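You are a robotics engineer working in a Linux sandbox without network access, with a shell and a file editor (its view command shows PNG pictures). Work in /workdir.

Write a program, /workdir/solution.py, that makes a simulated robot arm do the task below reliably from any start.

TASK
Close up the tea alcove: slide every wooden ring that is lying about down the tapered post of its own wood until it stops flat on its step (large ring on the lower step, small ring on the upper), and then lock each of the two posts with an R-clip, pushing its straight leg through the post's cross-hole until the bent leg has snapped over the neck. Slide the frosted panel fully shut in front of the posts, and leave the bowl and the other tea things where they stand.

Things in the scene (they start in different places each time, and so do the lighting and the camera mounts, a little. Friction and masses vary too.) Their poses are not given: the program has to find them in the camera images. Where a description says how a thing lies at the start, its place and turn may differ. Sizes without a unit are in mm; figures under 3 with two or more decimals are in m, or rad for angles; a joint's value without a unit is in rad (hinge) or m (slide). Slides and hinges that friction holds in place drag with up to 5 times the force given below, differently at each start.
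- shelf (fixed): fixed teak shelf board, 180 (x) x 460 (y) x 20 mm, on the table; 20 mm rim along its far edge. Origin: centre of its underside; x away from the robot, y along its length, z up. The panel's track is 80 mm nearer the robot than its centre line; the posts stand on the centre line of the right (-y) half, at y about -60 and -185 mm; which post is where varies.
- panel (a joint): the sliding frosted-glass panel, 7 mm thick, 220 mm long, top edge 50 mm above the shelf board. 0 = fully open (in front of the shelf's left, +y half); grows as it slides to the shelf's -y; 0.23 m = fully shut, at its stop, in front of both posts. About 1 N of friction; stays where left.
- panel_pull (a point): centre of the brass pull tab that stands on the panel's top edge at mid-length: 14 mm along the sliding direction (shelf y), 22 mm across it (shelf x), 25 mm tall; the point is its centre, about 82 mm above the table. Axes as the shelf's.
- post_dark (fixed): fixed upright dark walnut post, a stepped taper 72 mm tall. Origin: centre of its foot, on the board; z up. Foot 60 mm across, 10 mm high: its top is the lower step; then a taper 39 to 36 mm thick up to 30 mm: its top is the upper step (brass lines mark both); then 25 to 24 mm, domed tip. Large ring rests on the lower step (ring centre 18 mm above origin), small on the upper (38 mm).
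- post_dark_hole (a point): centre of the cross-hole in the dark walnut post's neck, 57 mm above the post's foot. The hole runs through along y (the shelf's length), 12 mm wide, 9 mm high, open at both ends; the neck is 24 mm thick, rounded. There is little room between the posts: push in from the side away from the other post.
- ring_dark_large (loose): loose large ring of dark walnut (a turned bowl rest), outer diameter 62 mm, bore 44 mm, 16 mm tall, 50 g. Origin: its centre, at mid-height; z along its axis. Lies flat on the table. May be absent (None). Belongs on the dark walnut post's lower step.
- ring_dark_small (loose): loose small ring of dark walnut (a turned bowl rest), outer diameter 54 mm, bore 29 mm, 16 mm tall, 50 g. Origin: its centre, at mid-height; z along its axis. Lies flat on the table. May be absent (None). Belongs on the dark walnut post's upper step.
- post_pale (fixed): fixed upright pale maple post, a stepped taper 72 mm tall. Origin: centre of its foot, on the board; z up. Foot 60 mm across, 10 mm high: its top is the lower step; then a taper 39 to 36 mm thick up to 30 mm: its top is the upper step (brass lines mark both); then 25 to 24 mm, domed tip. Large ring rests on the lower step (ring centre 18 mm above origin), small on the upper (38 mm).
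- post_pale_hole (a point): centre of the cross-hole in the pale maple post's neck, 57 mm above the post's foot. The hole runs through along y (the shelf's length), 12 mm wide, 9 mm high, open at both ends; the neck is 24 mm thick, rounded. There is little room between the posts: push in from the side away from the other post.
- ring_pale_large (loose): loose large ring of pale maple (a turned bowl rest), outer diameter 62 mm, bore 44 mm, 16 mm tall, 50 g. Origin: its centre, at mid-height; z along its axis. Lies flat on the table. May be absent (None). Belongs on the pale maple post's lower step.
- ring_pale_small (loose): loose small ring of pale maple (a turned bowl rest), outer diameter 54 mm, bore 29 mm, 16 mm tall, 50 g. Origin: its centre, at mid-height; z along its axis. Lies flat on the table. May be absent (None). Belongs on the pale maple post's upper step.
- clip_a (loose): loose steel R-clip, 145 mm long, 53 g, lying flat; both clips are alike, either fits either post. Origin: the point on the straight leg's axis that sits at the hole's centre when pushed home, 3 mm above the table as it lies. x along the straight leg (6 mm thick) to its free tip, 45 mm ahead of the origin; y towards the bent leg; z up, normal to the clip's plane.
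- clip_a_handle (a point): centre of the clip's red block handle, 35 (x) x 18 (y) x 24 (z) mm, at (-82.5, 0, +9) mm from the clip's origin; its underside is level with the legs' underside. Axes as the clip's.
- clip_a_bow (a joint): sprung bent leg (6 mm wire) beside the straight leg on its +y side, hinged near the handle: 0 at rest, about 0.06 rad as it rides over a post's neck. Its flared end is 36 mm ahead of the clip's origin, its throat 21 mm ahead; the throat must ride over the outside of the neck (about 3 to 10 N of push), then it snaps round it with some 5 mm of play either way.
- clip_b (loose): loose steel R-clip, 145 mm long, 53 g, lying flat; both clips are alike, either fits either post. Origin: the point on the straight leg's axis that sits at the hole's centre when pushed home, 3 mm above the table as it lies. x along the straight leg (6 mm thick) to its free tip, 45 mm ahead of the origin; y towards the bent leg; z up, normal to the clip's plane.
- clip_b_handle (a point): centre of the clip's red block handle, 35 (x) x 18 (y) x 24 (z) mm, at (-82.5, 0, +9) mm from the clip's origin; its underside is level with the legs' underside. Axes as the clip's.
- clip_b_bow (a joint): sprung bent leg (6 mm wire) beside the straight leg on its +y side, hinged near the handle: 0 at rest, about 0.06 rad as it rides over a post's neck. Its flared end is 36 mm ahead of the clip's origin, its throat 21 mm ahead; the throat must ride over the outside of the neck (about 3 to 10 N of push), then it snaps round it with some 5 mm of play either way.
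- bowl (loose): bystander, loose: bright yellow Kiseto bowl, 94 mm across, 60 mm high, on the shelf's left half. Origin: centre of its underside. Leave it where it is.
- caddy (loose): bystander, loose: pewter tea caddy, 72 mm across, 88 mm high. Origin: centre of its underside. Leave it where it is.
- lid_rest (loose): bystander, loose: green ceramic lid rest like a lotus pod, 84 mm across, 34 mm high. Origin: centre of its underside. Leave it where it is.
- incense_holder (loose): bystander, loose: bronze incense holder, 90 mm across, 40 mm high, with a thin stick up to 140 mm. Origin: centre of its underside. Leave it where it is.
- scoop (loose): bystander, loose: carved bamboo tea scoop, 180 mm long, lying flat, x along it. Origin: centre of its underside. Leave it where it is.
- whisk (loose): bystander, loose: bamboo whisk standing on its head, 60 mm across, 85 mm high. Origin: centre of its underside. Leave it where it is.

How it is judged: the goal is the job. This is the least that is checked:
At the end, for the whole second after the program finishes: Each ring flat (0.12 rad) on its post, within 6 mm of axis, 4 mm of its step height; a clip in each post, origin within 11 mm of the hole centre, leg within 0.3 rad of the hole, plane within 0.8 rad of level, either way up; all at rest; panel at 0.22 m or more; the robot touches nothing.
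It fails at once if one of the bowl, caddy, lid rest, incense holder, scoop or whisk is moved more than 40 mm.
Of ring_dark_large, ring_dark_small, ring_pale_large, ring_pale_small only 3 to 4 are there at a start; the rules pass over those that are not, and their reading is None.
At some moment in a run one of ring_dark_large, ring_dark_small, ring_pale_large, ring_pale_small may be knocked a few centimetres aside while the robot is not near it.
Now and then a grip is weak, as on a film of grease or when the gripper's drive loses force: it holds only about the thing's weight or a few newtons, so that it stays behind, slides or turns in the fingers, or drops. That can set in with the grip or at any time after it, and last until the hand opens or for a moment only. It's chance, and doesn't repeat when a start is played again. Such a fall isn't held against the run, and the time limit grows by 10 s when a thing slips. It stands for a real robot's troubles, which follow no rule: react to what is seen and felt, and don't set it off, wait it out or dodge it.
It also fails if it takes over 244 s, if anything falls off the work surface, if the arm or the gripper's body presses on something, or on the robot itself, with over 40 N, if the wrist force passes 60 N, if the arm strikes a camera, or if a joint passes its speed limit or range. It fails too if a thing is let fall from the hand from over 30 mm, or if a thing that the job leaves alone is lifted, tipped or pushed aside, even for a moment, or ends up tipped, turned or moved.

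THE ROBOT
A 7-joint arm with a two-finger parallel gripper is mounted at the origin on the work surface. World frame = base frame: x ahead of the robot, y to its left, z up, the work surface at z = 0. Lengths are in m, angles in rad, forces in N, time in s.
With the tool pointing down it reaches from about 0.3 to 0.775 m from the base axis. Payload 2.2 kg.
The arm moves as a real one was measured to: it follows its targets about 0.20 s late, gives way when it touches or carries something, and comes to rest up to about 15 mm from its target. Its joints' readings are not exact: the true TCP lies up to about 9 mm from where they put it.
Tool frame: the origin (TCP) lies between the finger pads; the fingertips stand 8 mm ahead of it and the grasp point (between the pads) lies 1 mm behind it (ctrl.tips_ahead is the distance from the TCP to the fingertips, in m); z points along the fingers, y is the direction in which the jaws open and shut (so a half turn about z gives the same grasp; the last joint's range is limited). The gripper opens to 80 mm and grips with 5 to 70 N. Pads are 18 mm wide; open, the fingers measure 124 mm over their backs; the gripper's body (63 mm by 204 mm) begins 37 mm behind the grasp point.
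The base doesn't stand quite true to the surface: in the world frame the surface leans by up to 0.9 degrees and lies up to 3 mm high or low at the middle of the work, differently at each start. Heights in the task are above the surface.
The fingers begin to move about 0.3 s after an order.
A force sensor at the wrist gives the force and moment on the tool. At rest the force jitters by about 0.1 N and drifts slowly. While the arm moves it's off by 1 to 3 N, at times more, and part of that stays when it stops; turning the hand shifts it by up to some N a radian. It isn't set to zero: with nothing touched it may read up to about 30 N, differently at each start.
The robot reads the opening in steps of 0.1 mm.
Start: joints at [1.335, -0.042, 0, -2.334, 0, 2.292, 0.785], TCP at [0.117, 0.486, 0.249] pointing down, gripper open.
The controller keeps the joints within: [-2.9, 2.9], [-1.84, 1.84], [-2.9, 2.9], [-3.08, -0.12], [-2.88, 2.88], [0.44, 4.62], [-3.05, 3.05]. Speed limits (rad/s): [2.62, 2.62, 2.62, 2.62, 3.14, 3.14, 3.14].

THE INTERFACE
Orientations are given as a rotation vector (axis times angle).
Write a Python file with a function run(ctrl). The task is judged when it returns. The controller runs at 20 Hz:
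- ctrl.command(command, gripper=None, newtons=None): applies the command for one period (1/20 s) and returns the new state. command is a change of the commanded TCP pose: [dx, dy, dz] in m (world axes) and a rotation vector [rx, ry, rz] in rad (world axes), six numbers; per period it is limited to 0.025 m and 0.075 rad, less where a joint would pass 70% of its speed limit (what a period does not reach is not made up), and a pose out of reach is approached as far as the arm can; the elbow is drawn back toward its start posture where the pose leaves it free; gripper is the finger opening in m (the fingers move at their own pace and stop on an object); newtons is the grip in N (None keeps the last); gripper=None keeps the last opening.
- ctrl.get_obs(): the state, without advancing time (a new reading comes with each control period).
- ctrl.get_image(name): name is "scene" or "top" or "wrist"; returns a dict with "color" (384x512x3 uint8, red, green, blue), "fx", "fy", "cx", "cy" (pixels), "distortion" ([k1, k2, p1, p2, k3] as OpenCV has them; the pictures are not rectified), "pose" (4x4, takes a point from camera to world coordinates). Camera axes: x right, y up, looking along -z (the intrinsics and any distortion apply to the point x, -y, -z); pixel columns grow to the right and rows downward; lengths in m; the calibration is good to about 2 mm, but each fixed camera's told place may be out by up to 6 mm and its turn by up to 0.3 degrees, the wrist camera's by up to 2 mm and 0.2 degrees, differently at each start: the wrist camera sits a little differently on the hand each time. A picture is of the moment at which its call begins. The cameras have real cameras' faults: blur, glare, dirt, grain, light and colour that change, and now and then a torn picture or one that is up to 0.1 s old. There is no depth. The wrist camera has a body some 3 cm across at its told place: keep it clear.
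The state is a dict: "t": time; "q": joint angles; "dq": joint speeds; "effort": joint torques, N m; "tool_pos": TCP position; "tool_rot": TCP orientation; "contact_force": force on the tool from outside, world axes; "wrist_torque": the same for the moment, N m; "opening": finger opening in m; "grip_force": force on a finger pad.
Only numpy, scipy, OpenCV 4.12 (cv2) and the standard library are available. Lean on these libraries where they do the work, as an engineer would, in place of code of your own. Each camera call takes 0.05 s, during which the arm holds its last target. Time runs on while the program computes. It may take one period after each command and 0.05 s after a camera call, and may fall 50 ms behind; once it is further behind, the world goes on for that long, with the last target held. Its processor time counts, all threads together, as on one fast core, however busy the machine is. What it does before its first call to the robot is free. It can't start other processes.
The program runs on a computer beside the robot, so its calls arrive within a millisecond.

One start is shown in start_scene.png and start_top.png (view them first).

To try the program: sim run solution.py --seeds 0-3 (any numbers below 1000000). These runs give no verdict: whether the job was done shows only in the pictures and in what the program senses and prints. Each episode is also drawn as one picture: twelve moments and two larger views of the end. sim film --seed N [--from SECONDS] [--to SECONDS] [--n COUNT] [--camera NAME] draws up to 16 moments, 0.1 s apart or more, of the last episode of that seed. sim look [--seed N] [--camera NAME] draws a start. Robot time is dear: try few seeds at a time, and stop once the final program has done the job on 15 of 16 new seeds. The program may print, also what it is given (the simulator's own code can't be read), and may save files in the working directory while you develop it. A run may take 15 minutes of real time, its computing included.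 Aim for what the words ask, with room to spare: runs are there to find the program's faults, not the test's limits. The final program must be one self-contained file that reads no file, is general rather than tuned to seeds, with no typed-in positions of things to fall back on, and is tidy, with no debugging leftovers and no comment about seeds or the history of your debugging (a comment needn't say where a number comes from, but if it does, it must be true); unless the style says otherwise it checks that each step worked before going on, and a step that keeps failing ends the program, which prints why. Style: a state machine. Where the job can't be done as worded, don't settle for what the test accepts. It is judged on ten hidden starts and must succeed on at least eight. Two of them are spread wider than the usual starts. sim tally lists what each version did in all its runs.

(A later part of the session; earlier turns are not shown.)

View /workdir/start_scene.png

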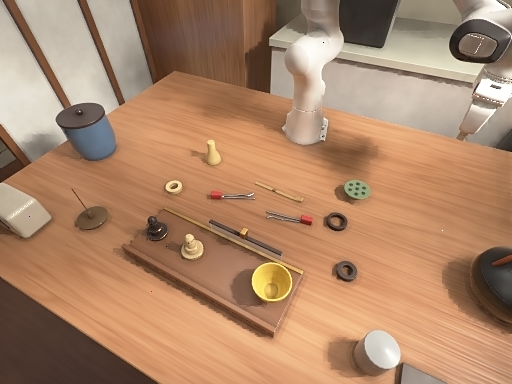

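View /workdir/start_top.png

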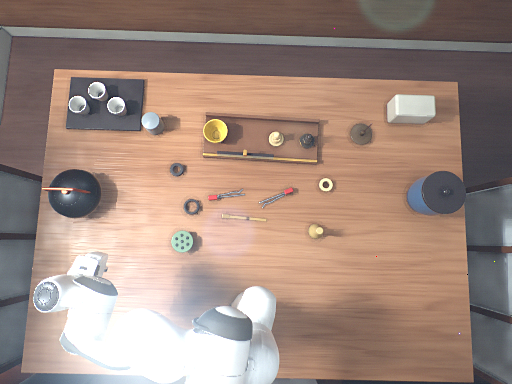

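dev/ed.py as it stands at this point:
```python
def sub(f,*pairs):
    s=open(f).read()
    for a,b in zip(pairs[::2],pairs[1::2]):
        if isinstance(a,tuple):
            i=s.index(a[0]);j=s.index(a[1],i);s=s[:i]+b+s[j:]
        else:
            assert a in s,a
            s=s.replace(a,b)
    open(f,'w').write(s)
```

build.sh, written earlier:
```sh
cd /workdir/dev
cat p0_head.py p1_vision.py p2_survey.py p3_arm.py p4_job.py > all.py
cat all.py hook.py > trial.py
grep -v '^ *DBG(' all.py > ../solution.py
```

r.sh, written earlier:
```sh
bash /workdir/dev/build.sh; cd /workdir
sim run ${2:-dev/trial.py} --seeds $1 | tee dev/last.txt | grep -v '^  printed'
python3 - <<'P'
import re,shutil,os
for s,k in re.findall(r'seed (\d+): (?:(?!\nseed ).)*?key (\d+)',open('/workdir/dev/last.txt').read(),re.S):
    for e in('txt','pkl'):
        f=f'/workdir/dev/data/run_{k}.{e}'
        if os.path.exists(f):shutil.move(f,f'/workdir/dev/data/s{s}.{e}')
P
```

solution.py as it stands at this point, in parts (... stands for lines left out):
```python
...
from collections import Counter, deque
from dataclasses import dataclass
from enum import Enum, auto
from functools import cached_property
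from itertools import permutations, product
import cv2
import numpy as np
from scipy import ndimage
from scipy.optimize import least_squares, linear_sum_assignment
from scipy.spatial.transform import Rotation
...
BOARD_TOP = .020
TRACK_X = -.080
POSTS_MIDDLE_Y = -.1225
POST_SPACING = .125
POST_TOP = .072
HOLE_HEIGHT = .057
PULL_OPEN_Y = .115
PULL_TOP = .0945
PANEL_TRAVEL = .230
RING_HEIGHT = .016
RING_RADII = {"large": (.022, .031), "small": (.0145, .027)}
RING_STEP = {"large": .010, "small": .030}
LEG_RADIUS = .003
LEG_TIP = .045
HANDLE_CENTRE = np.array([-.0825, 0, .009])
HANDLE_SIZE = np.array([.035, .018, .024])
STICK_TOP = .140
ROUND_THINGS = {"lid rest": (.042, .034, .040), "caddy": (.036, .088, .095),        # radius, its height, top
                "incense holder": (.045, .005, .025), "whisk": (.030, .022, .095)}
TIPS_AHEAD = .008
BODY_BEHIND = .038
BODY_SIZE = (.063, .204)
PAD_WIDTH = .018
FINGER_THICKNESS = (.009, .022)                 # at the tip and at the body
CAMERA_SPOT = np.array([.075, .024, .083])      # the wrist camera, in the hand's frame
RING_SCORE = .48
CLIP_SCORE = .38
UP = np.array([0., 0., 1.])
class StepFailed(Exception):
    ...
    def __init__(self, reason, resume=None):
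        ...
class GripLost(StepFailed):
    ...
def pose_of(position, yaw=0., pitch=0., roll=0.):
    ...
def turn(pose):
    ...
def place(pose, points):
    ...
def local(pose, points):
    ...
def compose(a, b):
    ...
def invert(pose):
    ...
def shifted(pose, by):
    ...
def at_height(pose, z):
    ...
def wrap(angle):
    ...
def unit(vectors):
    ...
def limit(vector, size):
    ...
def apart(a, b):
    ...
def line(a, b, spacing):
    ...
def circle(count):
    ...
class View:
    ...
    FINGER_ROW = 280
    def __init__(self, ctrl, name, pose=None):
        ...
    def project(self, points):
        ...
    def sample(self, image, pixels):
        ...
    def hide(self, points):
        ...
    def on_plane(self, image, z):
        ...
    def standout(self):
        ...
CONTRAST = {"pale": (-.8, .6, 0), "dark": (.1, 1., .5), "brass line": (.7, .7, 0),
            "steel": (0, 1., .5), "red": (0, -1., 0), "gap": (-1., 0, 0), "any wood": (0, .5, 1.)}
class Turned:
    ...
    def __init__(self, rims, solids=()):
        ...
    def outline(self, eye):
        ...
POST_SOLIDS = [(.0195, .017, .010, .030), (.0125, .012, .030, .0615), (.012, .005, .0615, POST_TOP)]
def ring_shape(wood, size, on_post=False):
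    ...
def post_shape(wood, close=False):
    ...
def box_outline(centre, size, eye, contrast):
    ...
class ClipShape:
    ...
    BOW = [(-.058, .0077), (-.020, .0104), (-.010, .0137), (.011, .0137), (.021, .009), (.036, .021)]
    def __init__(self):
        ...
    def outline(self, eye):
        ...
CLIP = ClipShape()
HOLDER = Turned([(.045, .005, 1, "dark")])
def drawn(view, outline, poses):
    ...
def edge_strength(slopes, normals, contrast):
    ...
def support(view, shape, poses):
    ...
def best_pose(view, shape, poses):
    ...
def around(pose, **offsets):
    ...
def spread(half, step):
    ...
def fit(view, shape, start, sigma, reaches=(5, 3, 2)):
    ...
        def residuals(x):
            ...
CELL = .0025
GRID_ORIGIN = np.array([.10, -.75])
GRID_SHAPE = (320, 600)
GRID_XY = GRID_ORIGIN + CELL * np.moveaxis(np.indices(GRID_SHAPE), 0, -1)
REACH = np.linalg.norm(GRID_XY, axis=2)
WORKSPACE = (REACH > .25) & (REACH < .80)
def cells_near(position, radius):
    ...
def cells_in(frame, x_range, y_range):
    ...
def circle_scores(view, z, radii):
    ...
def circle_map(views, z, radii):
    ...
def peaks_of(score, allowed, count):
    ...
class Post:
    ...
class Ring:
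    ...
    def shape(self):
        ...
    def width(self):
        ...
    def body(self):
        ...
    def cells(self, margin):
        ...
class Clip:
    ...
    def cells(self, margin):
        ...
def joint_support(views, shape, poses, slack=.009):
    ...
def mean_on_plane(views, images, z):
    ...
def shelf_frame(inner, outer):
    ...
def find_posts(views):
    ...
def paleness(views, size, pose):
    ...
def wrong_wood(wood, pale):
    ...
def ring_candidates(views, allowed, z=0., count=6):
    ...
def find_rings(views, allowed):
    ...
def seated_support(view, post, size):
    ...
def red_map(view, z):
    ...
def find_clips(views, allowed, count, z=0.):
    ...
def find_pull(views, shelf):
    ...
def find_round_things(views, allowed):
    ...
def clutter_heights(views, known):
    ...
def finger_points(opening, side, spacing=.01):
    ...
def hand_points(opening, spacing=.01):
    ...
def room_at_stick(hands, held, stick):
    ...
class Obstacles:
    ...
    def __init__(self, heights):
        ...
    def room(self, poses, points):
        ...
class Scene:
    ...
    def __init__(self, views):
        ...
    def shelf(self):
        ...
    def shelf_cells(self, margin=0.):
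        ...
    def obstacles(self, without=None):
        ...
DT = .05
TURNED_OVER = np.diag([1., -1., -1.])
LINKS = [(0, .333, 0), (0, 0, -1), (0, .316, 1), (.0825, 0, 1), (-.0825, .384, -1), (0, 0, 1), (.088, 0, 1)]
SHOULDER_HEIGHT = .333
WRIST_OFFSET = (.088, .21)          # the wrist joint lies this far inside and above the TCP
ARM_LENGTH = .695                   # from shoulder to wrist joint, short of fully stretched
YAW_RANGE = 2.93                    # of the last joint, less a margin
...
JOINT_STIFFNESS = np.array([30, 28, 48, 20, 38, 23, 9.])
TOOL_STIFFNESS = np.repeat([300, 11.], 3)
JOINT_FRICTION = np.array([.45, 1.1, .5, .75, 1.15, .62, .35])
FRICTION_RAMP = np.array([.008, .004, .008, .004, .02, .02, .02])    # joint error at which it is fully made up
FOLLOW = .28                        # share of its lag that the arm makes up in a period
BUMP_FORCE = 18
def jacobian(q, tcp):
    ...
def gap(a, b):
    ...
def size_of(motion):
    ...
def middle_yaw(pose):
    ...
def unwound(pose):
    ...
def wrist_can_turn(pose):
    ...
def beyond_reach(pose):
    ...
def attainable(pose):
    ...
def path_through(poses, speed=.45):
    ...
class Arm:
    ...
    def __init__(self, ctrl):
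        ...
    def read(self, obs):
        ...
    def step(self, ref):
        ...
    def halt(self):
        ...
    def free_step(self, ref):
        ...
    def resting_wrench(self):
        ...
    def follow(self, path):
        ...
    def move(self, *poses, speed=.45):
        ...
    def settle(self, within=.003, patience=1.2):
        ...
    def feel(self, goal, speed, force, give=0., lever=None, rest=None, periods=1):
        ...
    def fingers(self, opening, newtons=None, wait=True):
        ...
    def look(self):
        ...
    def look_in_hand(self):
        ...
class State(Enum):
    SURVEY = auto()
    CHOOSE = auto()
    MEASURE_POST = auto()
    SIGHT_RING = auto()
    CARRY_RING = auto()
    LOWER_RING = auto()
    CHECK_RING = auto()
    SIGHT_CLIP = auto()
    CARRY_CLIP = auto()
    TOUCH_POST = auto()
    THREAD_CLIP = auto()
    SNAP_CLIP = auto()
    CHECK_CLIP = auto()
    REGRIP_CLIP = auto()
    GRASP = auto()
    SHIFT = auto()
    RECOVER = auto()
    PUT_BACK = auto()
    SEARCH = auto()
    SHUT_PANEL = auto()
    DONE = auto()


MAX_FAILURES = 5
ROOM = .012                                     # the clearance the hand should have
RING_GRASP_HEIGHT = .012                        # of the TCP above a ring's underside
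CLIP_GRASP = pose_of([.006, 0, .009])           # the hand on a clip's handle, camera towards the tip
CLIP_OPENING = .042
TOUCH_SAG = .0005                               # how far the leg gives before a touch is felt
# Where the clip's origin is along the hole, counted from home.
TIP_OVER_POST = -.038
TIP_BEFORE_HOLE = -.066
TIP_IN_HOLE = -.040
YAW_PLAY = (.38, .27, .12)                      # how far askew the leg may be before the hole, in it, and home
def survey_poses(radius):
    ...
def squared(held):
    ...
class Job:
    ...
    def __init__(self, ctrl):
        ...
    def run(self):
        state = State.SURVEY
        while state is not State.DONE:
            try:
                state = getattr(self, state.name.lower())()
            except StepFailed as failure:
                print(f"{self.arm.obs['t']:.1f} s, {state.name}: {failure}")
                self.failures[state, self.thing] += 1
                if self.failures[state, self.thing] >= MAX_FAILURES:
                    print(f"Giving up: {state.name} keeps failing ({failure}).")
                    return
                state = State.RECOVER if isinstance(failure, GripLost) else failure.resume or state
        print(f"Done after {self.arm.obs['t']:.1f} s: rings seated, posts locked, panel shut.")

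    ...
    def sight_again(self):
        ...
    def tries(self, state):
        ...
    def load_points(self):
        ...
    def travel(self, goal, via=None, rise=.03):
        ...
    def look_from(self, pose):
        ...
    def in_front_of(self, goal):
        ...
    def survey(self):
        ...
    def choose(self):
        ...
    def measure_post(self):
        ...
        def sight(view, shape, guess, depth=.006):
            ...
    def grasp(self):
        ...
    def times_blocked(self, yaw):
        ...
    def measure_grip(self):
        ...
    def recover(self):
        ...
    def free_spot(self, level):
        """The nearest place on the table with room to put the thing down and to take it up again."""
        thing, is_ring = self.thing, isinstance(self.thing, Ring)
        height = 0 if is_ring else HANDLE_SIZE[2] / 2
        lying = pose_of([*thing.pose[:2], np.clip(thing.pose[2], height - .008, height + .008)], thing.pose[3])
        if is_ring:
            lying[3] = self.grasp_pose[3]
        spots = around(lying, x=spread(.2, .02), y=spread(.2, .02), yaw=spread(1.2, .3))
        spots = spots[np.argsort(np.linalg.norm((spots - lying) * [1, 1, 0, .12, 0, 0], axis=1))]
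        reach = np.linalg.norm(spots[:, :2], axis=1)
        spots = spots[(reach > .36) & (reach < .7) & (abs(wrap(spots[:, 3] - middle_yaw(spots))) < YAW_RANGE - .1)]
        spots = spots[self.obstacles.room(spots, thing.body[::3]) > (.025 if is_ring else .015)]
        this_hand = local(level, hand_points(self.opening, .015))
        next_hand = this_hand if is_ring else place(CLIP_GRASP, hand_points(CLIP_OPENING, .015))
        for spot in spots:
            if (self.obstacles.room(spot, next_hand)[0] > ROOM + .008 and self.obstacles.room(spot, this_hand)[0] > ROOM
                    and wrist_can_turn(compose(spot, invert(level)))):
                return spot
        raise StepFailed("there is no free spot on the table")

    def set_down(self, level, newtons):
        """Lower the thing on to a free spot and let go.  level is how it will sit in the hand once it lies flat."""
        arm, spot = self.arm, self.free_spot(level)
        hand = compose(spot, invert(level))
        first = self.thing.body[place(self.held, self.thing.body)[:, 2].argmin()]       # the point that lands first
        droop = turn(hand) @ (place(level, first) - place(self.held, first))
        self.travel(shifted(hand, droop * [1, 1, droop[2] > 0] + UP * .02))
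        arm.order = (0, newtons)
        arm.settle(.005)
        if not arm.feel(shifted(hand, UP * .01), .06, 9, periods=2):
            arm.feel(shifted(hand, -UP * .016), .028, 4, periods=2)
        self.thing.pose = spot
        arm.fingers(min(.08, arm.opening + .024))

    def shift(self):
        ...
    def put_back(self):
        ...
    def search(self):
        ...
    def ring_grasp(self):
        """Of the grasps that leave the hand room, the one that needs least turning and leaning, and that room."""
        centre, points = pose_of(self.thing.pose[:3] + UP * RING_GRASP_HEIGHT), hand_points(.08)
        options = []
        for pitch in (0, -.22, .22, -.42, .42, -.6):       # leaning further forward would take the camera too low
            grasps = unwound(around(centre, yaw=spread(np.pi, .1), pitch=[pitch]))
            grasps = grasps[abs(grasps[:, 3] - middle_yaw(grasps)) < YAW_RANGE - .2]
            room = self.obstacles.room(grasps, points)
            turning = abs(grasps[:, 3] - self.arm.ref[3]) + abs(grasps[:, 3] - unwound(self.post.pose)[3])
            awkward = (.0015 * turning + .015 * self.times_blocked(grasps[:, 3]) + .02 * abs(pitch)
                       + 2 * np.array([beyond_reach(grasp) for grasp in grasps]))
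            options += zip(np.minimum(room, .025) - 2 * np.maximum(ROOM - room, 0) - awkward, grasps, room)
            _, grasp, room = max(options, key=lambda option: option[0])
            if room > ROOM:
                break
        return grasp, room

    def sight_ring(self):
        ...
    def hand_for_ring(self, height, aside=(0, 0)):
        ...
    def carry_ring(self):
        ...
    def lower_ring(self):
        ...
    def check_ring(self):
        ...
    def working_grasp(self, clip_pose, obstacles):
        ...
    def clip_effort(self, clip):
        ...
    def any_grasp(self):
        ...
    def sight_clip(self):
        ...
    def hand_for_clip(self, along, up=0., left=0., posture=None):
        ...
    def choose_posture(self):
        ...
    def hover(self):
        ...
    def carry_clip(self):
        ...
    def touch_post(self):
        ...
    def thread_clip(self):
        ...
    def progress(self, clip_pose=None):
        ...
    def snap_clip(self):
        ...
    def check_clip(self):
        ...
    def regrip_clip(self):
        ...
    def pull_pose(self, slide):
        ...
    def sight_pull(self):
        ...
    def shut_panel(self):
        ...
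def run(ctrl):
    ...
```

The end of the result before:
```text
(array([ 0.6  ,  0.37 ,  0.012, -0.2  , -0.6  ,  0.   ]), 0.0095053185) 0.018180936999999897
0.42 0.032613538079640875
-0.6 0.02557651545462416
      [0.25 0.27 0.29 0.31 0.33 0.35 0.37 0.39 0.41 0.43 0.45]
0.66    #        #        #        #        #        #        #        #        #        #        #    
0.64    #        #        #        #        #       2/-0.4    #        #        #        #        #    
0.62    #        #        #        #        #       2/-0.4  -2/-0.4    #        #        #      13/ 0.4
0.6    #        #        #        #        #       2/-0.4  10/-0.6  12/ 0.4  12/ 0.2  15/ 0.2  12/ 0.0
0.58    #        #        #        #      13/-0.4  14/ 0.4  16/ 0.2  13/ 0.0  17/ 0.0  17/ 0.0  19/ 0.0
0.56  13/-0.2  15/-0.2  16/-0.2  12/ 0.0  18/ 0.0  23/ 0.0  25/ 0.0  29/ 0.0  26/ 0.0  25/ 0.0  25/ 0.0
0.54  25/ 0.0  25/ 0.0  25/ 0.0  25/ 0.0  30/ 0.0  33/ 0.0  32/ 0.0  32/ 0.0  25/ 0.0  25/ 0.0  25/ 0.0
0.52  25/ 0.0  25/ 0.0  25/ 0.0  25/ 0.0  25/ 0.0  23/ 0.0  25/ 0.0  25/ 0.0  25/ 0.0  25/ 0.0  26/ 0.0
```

```bash
cd /workdir/dev; export OMP_NUM_THREADS=1 OPENBLAS_NUM_THREADS=1; python3 - <<'P'
from ed import sub
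sub('p4_job.py',
"yaw=spread(np.pi, .1), pitch=[pitch]))","z=[.005 * abs(pitch)], yaw=spread(np.pi, .1), pitch=[pitch]))",
"        next_hand = this_hand if is_ring else place(CLIP_GRASP, hand_points(CLIP_OPENING, .015))\n",
"        next_hand = (hand_points(.08, .015) + UP * RING_GRASP_HEIGHT if is_ring\n                     else place(CLIP_GRASP, hand_points(CLIP_OPENING, .015)))\n",
"        self.thing.pose = spot\n        arm.fingers(min","        self.thing.pose, self.blocked_yaws = spot, []\n        arm.fingers(min",
"MAX_FAILURES = 5\n","MAX_FAILURES = 5                                # of one state, for one thing\nMAX_VISITS = 15\n",
"""        state = State.SURVEY
        while state is not State.DONE:
""","""        state, visits = State.SURVEY, Counter()
        while state is not State.DONE:
            visits[state, self.thing] += 1
            if visits[state, self.thing] > MAX_VISITS:
                print(f"Giving up: the job keeps coming back to {state.name} without getting any further.")
                return
""")
P
bash build.sh; awk 'length>120{print FILENAME":"FNR": "$0}' ../solution.py; bash r.sh 305; grep -E "^room|^grasped|free spot|higher|^ring " data/s305.txt | cut -c1-140; grep -A1 -B1 "STATE SHIFT" data/s305.txt
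```

```text
seed 305: ran (125.93 s, 3.73 s of it while the program computed)
  peaks (forces smoothed over 0.04 s; joint_speed as a share of its limit): {'wrist_N': 12.76, 'joint_speed': 0.54}
    key 26214
    Done after 124.6 s: rings seated, posts locked, panel shut.
seed 305 drawn, picture: /workdir/pics/film_90_305.png
1 run
room 0.03 [-0.  0.  0.]
ring dark large [ 0.4018 -0.3202 -0.0061] [-0.0007 -0.0027 -0.0061] 0.6689
ring wide [ 0.4013 -0.3207 -0.0065  0.      0.0095 -0.0492] 0.6896
room 0.03 [-0.  0.  0.]
higher 0.0061 0.0055
grasped 0.0614 [-0.0005  0.0001 -0.0112  0.      0.0094 -0.0495]
room 0.0125 [-0.2 -0.6  0. ]
ring dark small [0.5983 0.3737 0.0041] [-0.0017  0.0037  0.0041] 0.6854
ring wide [0.5983 0.3737 0.0041 0.     0.     0.    ] 0.6854
room 0.015 [-0.2 -0.6  0. ]
higher 0.0042 0.0033
grasped 0.0532 [-0.0087 -0.001  -0.012   0.2422  0.5878  0.1318]
free spot [-0.06 -0.04  0.    0.    0.    0.  ]
room 0.0285 [-0.2  0.   0. ]
ring dark small [0.5402 0.3309 0.0028] [ 0.0019 -0.0028 -0.0052] 0.6628
ring wide [ 0.5411  0.3309  0.0041  0.     -0.0386 -0.0106] 0.6641
room 0.029 [-0.2  0.   0. ]
higher 0.005 0.0051
grasped 0.0537 [-0.0002 -0.0001 -0.0112  0.1995 -0.0389 -0.0108]
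room 0.025 [-0.7  0.   0. ]
ring pale large [0.4291 0.4    0.0031] [-0.0059 -0.      0.0031] 0.6903
ring wide [ 0.4296  0.4002  0.0036  0.     -0.0218  0.0307] 0.7071
room 0.027 [-0.6  0.   0. ]
higher 0.0067 0.0052
grasped 0.0618 [-0.0004 -0.0006 -0.0114  0.5998 -0.0215  0.031 ]
higher 0.0024 0.013
grasped 0.0175 [-0.0059 -0.0001 -0.0081 -0.0001 -0.0002 -0.0006]
higher 0.0037 0.0129
grasped 0.0175 [-0.006   0.0005 -0.0084 -0.0003  0.0005 -0.0003]
grasped 0.0532 [-0.0087 -0.001  -0.012   0.2422  0.5878  0.1318]
STATE SHIFT 32.4
free spot [-0.06 -0.04  0.    0.    0.    0.  ]
```

```bash
cd /workdir; A=$(sim film --seed 305 --from 0 --to 125.9 --n 2 --camera top | awk '{print $2}'); B=$(sim film --seed 305 --from 28 --to 34 --n 8 --camera scene | awk '{print $2}'); python3 - $A $B <<'P'
import cv2,sys,numpy as np
a,b=(cv2.imread(f) for f in sys.argv[1:]);print(sys.argv,a.shape,b.shape)
w=max(a.shape[1],b.shape[1]);cv2.imwrite('m.png',np.vstack([cv2.copyMakeBorder(i,0,0,0,w-i.shape[1],0) for i in(a,b)]))
P
```

View /workdir/m.png

```text
['-', '/workdir/pics/part_2_305.png', '/workdir/pics/part_3_305.png'] (450, 1200, 3) (900, 1200, 3)
```

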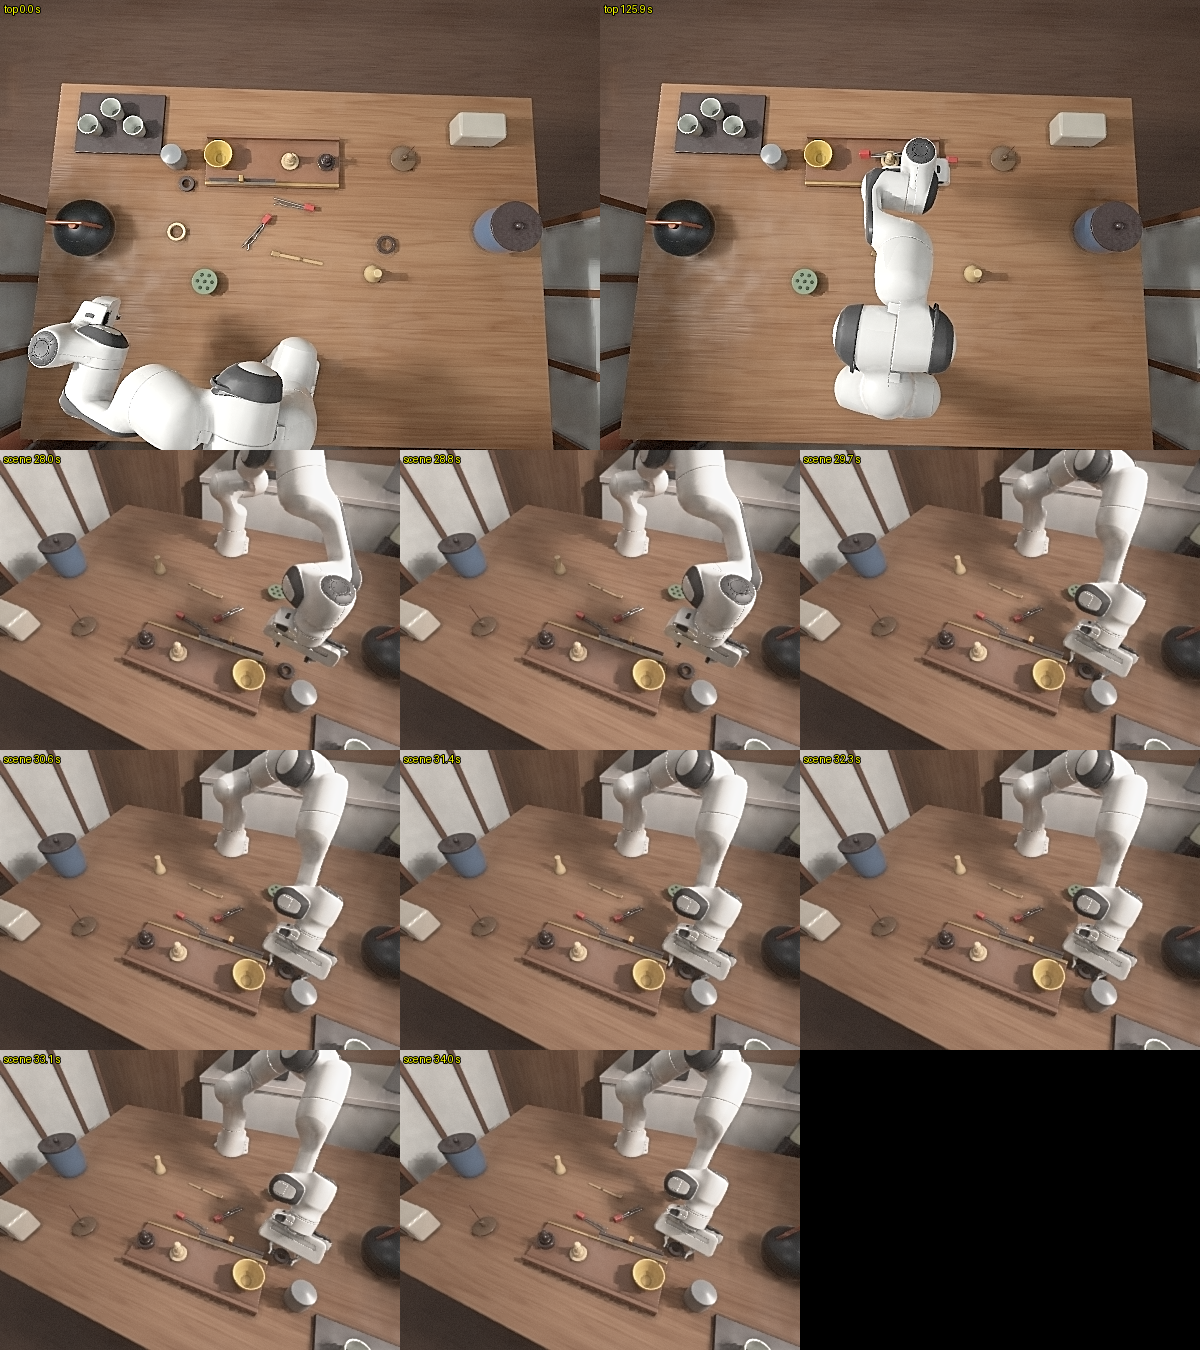

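```bash
cd /workdir/dev; export OMP_NUM_THREADS=1 OPENBLAS_NUM_THREADS=1; (cat trial.py; cat <<'P'
def _choose(self):
    S=self.scene;out=[]
    for r in S.rings:
        self.thing,self.post=r,S.outer;self.obstacles=S.obstacles(without=r);g,room=self.ring_grasp();out.append(f'{r.wood[0]}{r.size[0]} {room*1e3:.0f}/{g[4]:.1f}')
    S.rings=[]
    for c in S.clips:
        self.thing=c;self.obstacles=S.obstacles(without=c)
        if self.working_grasp(c.pose,self.obstacles) is not None:out.append('clip ok');continue
        try:
            g,self.opening=self.any_grasp();room=self.obstacles.room(g,hand_points(self.opening))[0]
            sp=self.free_spot(compose(invert(g),c.pose));out.append(f'clip shift {room*1e3:.0f} by {apart(sp,c.pose):.2f}')
        except StepFailed as e:out.append(f'CLIP {e}')
    self.post=S.outer;self.hole=shifted(S.outer.pose,UP*HOLE_HEIGHT);self.held=invert(CLIP_GRASP)
    try:self.choose_posture();out.append(_TXT[-1][:32])
    except StepFailed as e:out.append(f'STICK {e}')
    print('PLAN',' | '.join(out),'| shelf',S.shelf[[0,1,3]].round(2));raise SystemExit
Job.choose=_choose
_r=run
def run(ctrl):
    try:_r(ctrl)
    except SystemExit:pass
P
) > f3.py; bash r.sh 400-419 dev/f3.py | grep -E "PLAN|Giving|SURVEY|Error"; for s in $(seq 400 419); do grep -h -E "^rings|^clips" data/s$s.txt | sed -E "s/\] \[\[.*//; s/[(),']//g" | tr '\n' ' '; echo; done
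```

```text
    PLAN ps 51/0.0 | dl 52/0.0 | ds 48/0.0 | clip shift 21 by 0.08 | clip ok | posture 0.054 [0. 0. 0.] (0.0, 0 | shelf [ 0.7  -0.01 -0.04]
    PLAN pl 32/0.0 | ps 25/0.0 | dl 25/0.0 | ds 32/0.0 | clip shift 43 by 0.00 | clip shift 24 by 0.06 | posture 0.0158 [-0.1  0.   0. ]  | shelf [ 0.61 -0.12  0.02]
    PLAN pl 56/0.0 | ps 25/0.0 | dl 36/0.0 | ds 25/0.0 | clip ok | clip ok | posture 0.2713 [0. 0. 0.] (0.0,  | shelf [ 0.72  0.08 -0.02]
    PLAN pl 25/0.0 | ps 27/0.0 | dl 33/0.0 | ds 25/0.0 | clip shift 21 by 0.08 | clip ok | posture 0.1406 [0. 0. 0.] (0.0,  | shelf [0.68 0.08 0.08]
    PLAN pl 26/0.0 | ps 25/0.0 | ds 25/0.0 | clip ok | clip ok | posture 0.0049 [-0.38   0.045 -0 | shelf [ 0.68 -0.08  0.  ]
    PLAN ps 17/0.0 | pl 25/0.0 | ds 25/0.0 | dl 25/0.0 | clip ok | clip ok | posture 0.1181 [0. 0. 0.] (0.0,  | shelf [0.68 0.05 0.06]
    PLAN pl 22/0.0 | dl 25/0.0 | ds 28/0.0 | clip ok | clip shift 33 by 0.04 | posture 0.021 [0. 0. 0.] (0.0, 0 | shelf [ 0.68 -0.03  0.  ]
    PLAN ps 25/0.0 | pl 25/0.0 | dl 25/0.0 | ds 25/0.0 | clip shift 39 by 0.03 | clip ok | posture 0.1464 [0. 0. 0.] (0.0,  | shelf [ 0.7   0.04 -0.02]
    PLAN ps 25/0.0 | pl 25/0.0 | dl 25/0.0 | ds 25/0.0 | clip shift 35 by 0.04 | clip shift 24 by 0.16 | posture 0.0827 [0. 0. 0.] (0.0,  | shelf [ 0.66  0.04 -0.1 ]
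    PLAN ps 25/0.0 | pl 25/0.0 | dl 25/0.0 | ds 32/0.0 | clip ok | clip shift 38 by 0.00 | posture 0.1255 [0. 0. 0.] (0.0,  | shelf [0.69 0.1  0.08]
    PLAN ps 26/0.0 | pl 25/0.0 | ds 32/0.0 | dl 34/0.0 | clip ok | clip ok | posture 0.0263 [0. 0. 0.] (0.0,  | shelf [ 0.7  -0.   -0.04]
    PLAN pl 25/0.0 | ps 31/0.0 | ds 25/0.0 | dl 25/0.0 | clip shift 20 by 0.06 | clip ok | posture 0.0155 [-0.1  0.   0. ]  | shelf [ 0.59 -0.07  0.04]
    PLAN pl 28/0.0 | dl 28/0.0 | ds 46/0.0 | clip ok | clip shift 18 by 0.04 | posture 0.0173 [0. 0. 0.] (0.0,  | shelf [ 0.66 -0.06 -0.08]
    PLAN ps 25/0.0 | pl 25/0.0 | dl 32/0.0 | ds 25/0.0 | clip ok | clip shift 30 by 0.02 | posture 0.0848 [0. 0. 0.] (0.0,  | shelf [ 0.66  0.03 -0.1 ]
    PLAN pl 51/0.0 | dl 52/0.0 | ds 52/0.0 | clip ok | clip ok | posture 0.0182 [0. 0. 0.] (0.0,  | shelf [ 0.71  0.   -0.04]
    PLAN ps 17/0.0 | pl 25/0.0 | dl 25/0.0 | ds 30/0.0 | clip ok | clip shift 7 by 0.06 | posture 0.0135 [0.1   0.045 0.   | shelf [ 0.63 -0.05  0.  ]
    PLAN ps 52/0.0 | pl 22/0.0 | dl 40/0.0 | clip ok | clip ok | posture 0.1043 [0. 0. 0.] (0.0,  | shelf [ 0.69  0.04 -0.02]
    PLAN dl 25/0.0 | pl 25/0.0 | ds 25/0.0 | clip ok | clip ok | posture 0.138 [0. 0. 0.] (0.0, 0 | shelf [ 0.67  0.04 -0.02]
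    PLAN ps 25/0.0 | pl 52/0.0 | dl 17/0.0 | ds 52/0.0 | clip ok | clip shift 20 by 0.02 | posture 0.0138 [-0.29  0.09 -0.3 | shelf [ 0.68 -0.08 -0.04]
    PLAN ps 37/0.0 | pl 28/0.0 | ds 25/0.0 | dl 17/0.0 | clip ok | clip shift 12 by 0.06 | posture 0.0526 [0. 0. 0.] (0.0,  | shelf [ 0.72  0.04 -0.06]
rings [pale small 0.87 dark large 0.82 dark small 0.76 pale large 0.26 clips [0.82 0.78 0.23] 
rings [pale large 0.8 pale small 0.84 dark large 0.79 dark small 0.79 clips [0.78 0.82 0.16] 
rings [pale large 0.74 pale small 0.68 dark large 0.67 dark small 0.61 clips [0.87 0.84 0.15] 
rings [pale large 0.89 pale small 0.87 dark large 0.82 dark small 0.8 clips [0.84 0.79] 
rings [pale large 0.87 dark large 0.76 dark small 0.74 pale small 0.31 clips [0.91 0.81 0.26] 
rings [pale small 0.79 pale large 0.76 dark small 0.65 dark large 0.62 clips [0.89 0.94 0.18] 

rings [pale small 0.88 pale large 0.84 dark large 0.77 dark small 0.75 clips [0.8 0.82 0.21] 
rings [pale small 0.77 pale large 0.71 dark large 0.65 dark small 0.65 clips [0.83 0.83 0.33] 
rings [pale small 0.83 pale large 0.76 dark large 0.75 dark small 0.7 clips [0.79 0.78 0.31] 
rings [pale small 0.83 pale large 0.75 dark small 0.78 dark large 0.69 clips [0.83 0.89 0.26] 
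rings [pale large 0.73 pale small 0.77 dark small 0.58 dark large 0.71 clips [0.81 0.78 0.15] 
rings [pale large 0.67 dark large 0.71 dark small 0.72 pale small 0.29 clips [0.82 0.8 0.46] 
rings [pale small 0.91 pale large 0.89 dark large 0.86 dark small 0.84 clips [0.77 0.8 0.24] 
rings [pale large 0.86 dark large 0.79 dark small 0.79 pale small 0.27 clips [0.8 0.87 0.31] 
rings [pale small 0.89 pale large 0.85 dark large 0.81 dark small 0.74 clips [0.78 0.76 0.33] 
rings [pale small 0.86 pale large 0.85 dark large 0.77 dark small 0.34 clips [0.82 0.79 0.31] 
rings [dark large 0.83 pale large 0.77 dark small 0.71 pale small 0.3 clips [0.79 0.9 0.14] 
rings [pale small 0.88 pale large 0.88 dark large 0.81 dark small 0.78 clips [0.83 0.81 0.42] 
rings [pale small 0.84 pale large 0.75 dark small 0.76 dark large 0.65 clips [0.9 0.79 0.27] 
grep: data/s406.txt: No such file or directory
```

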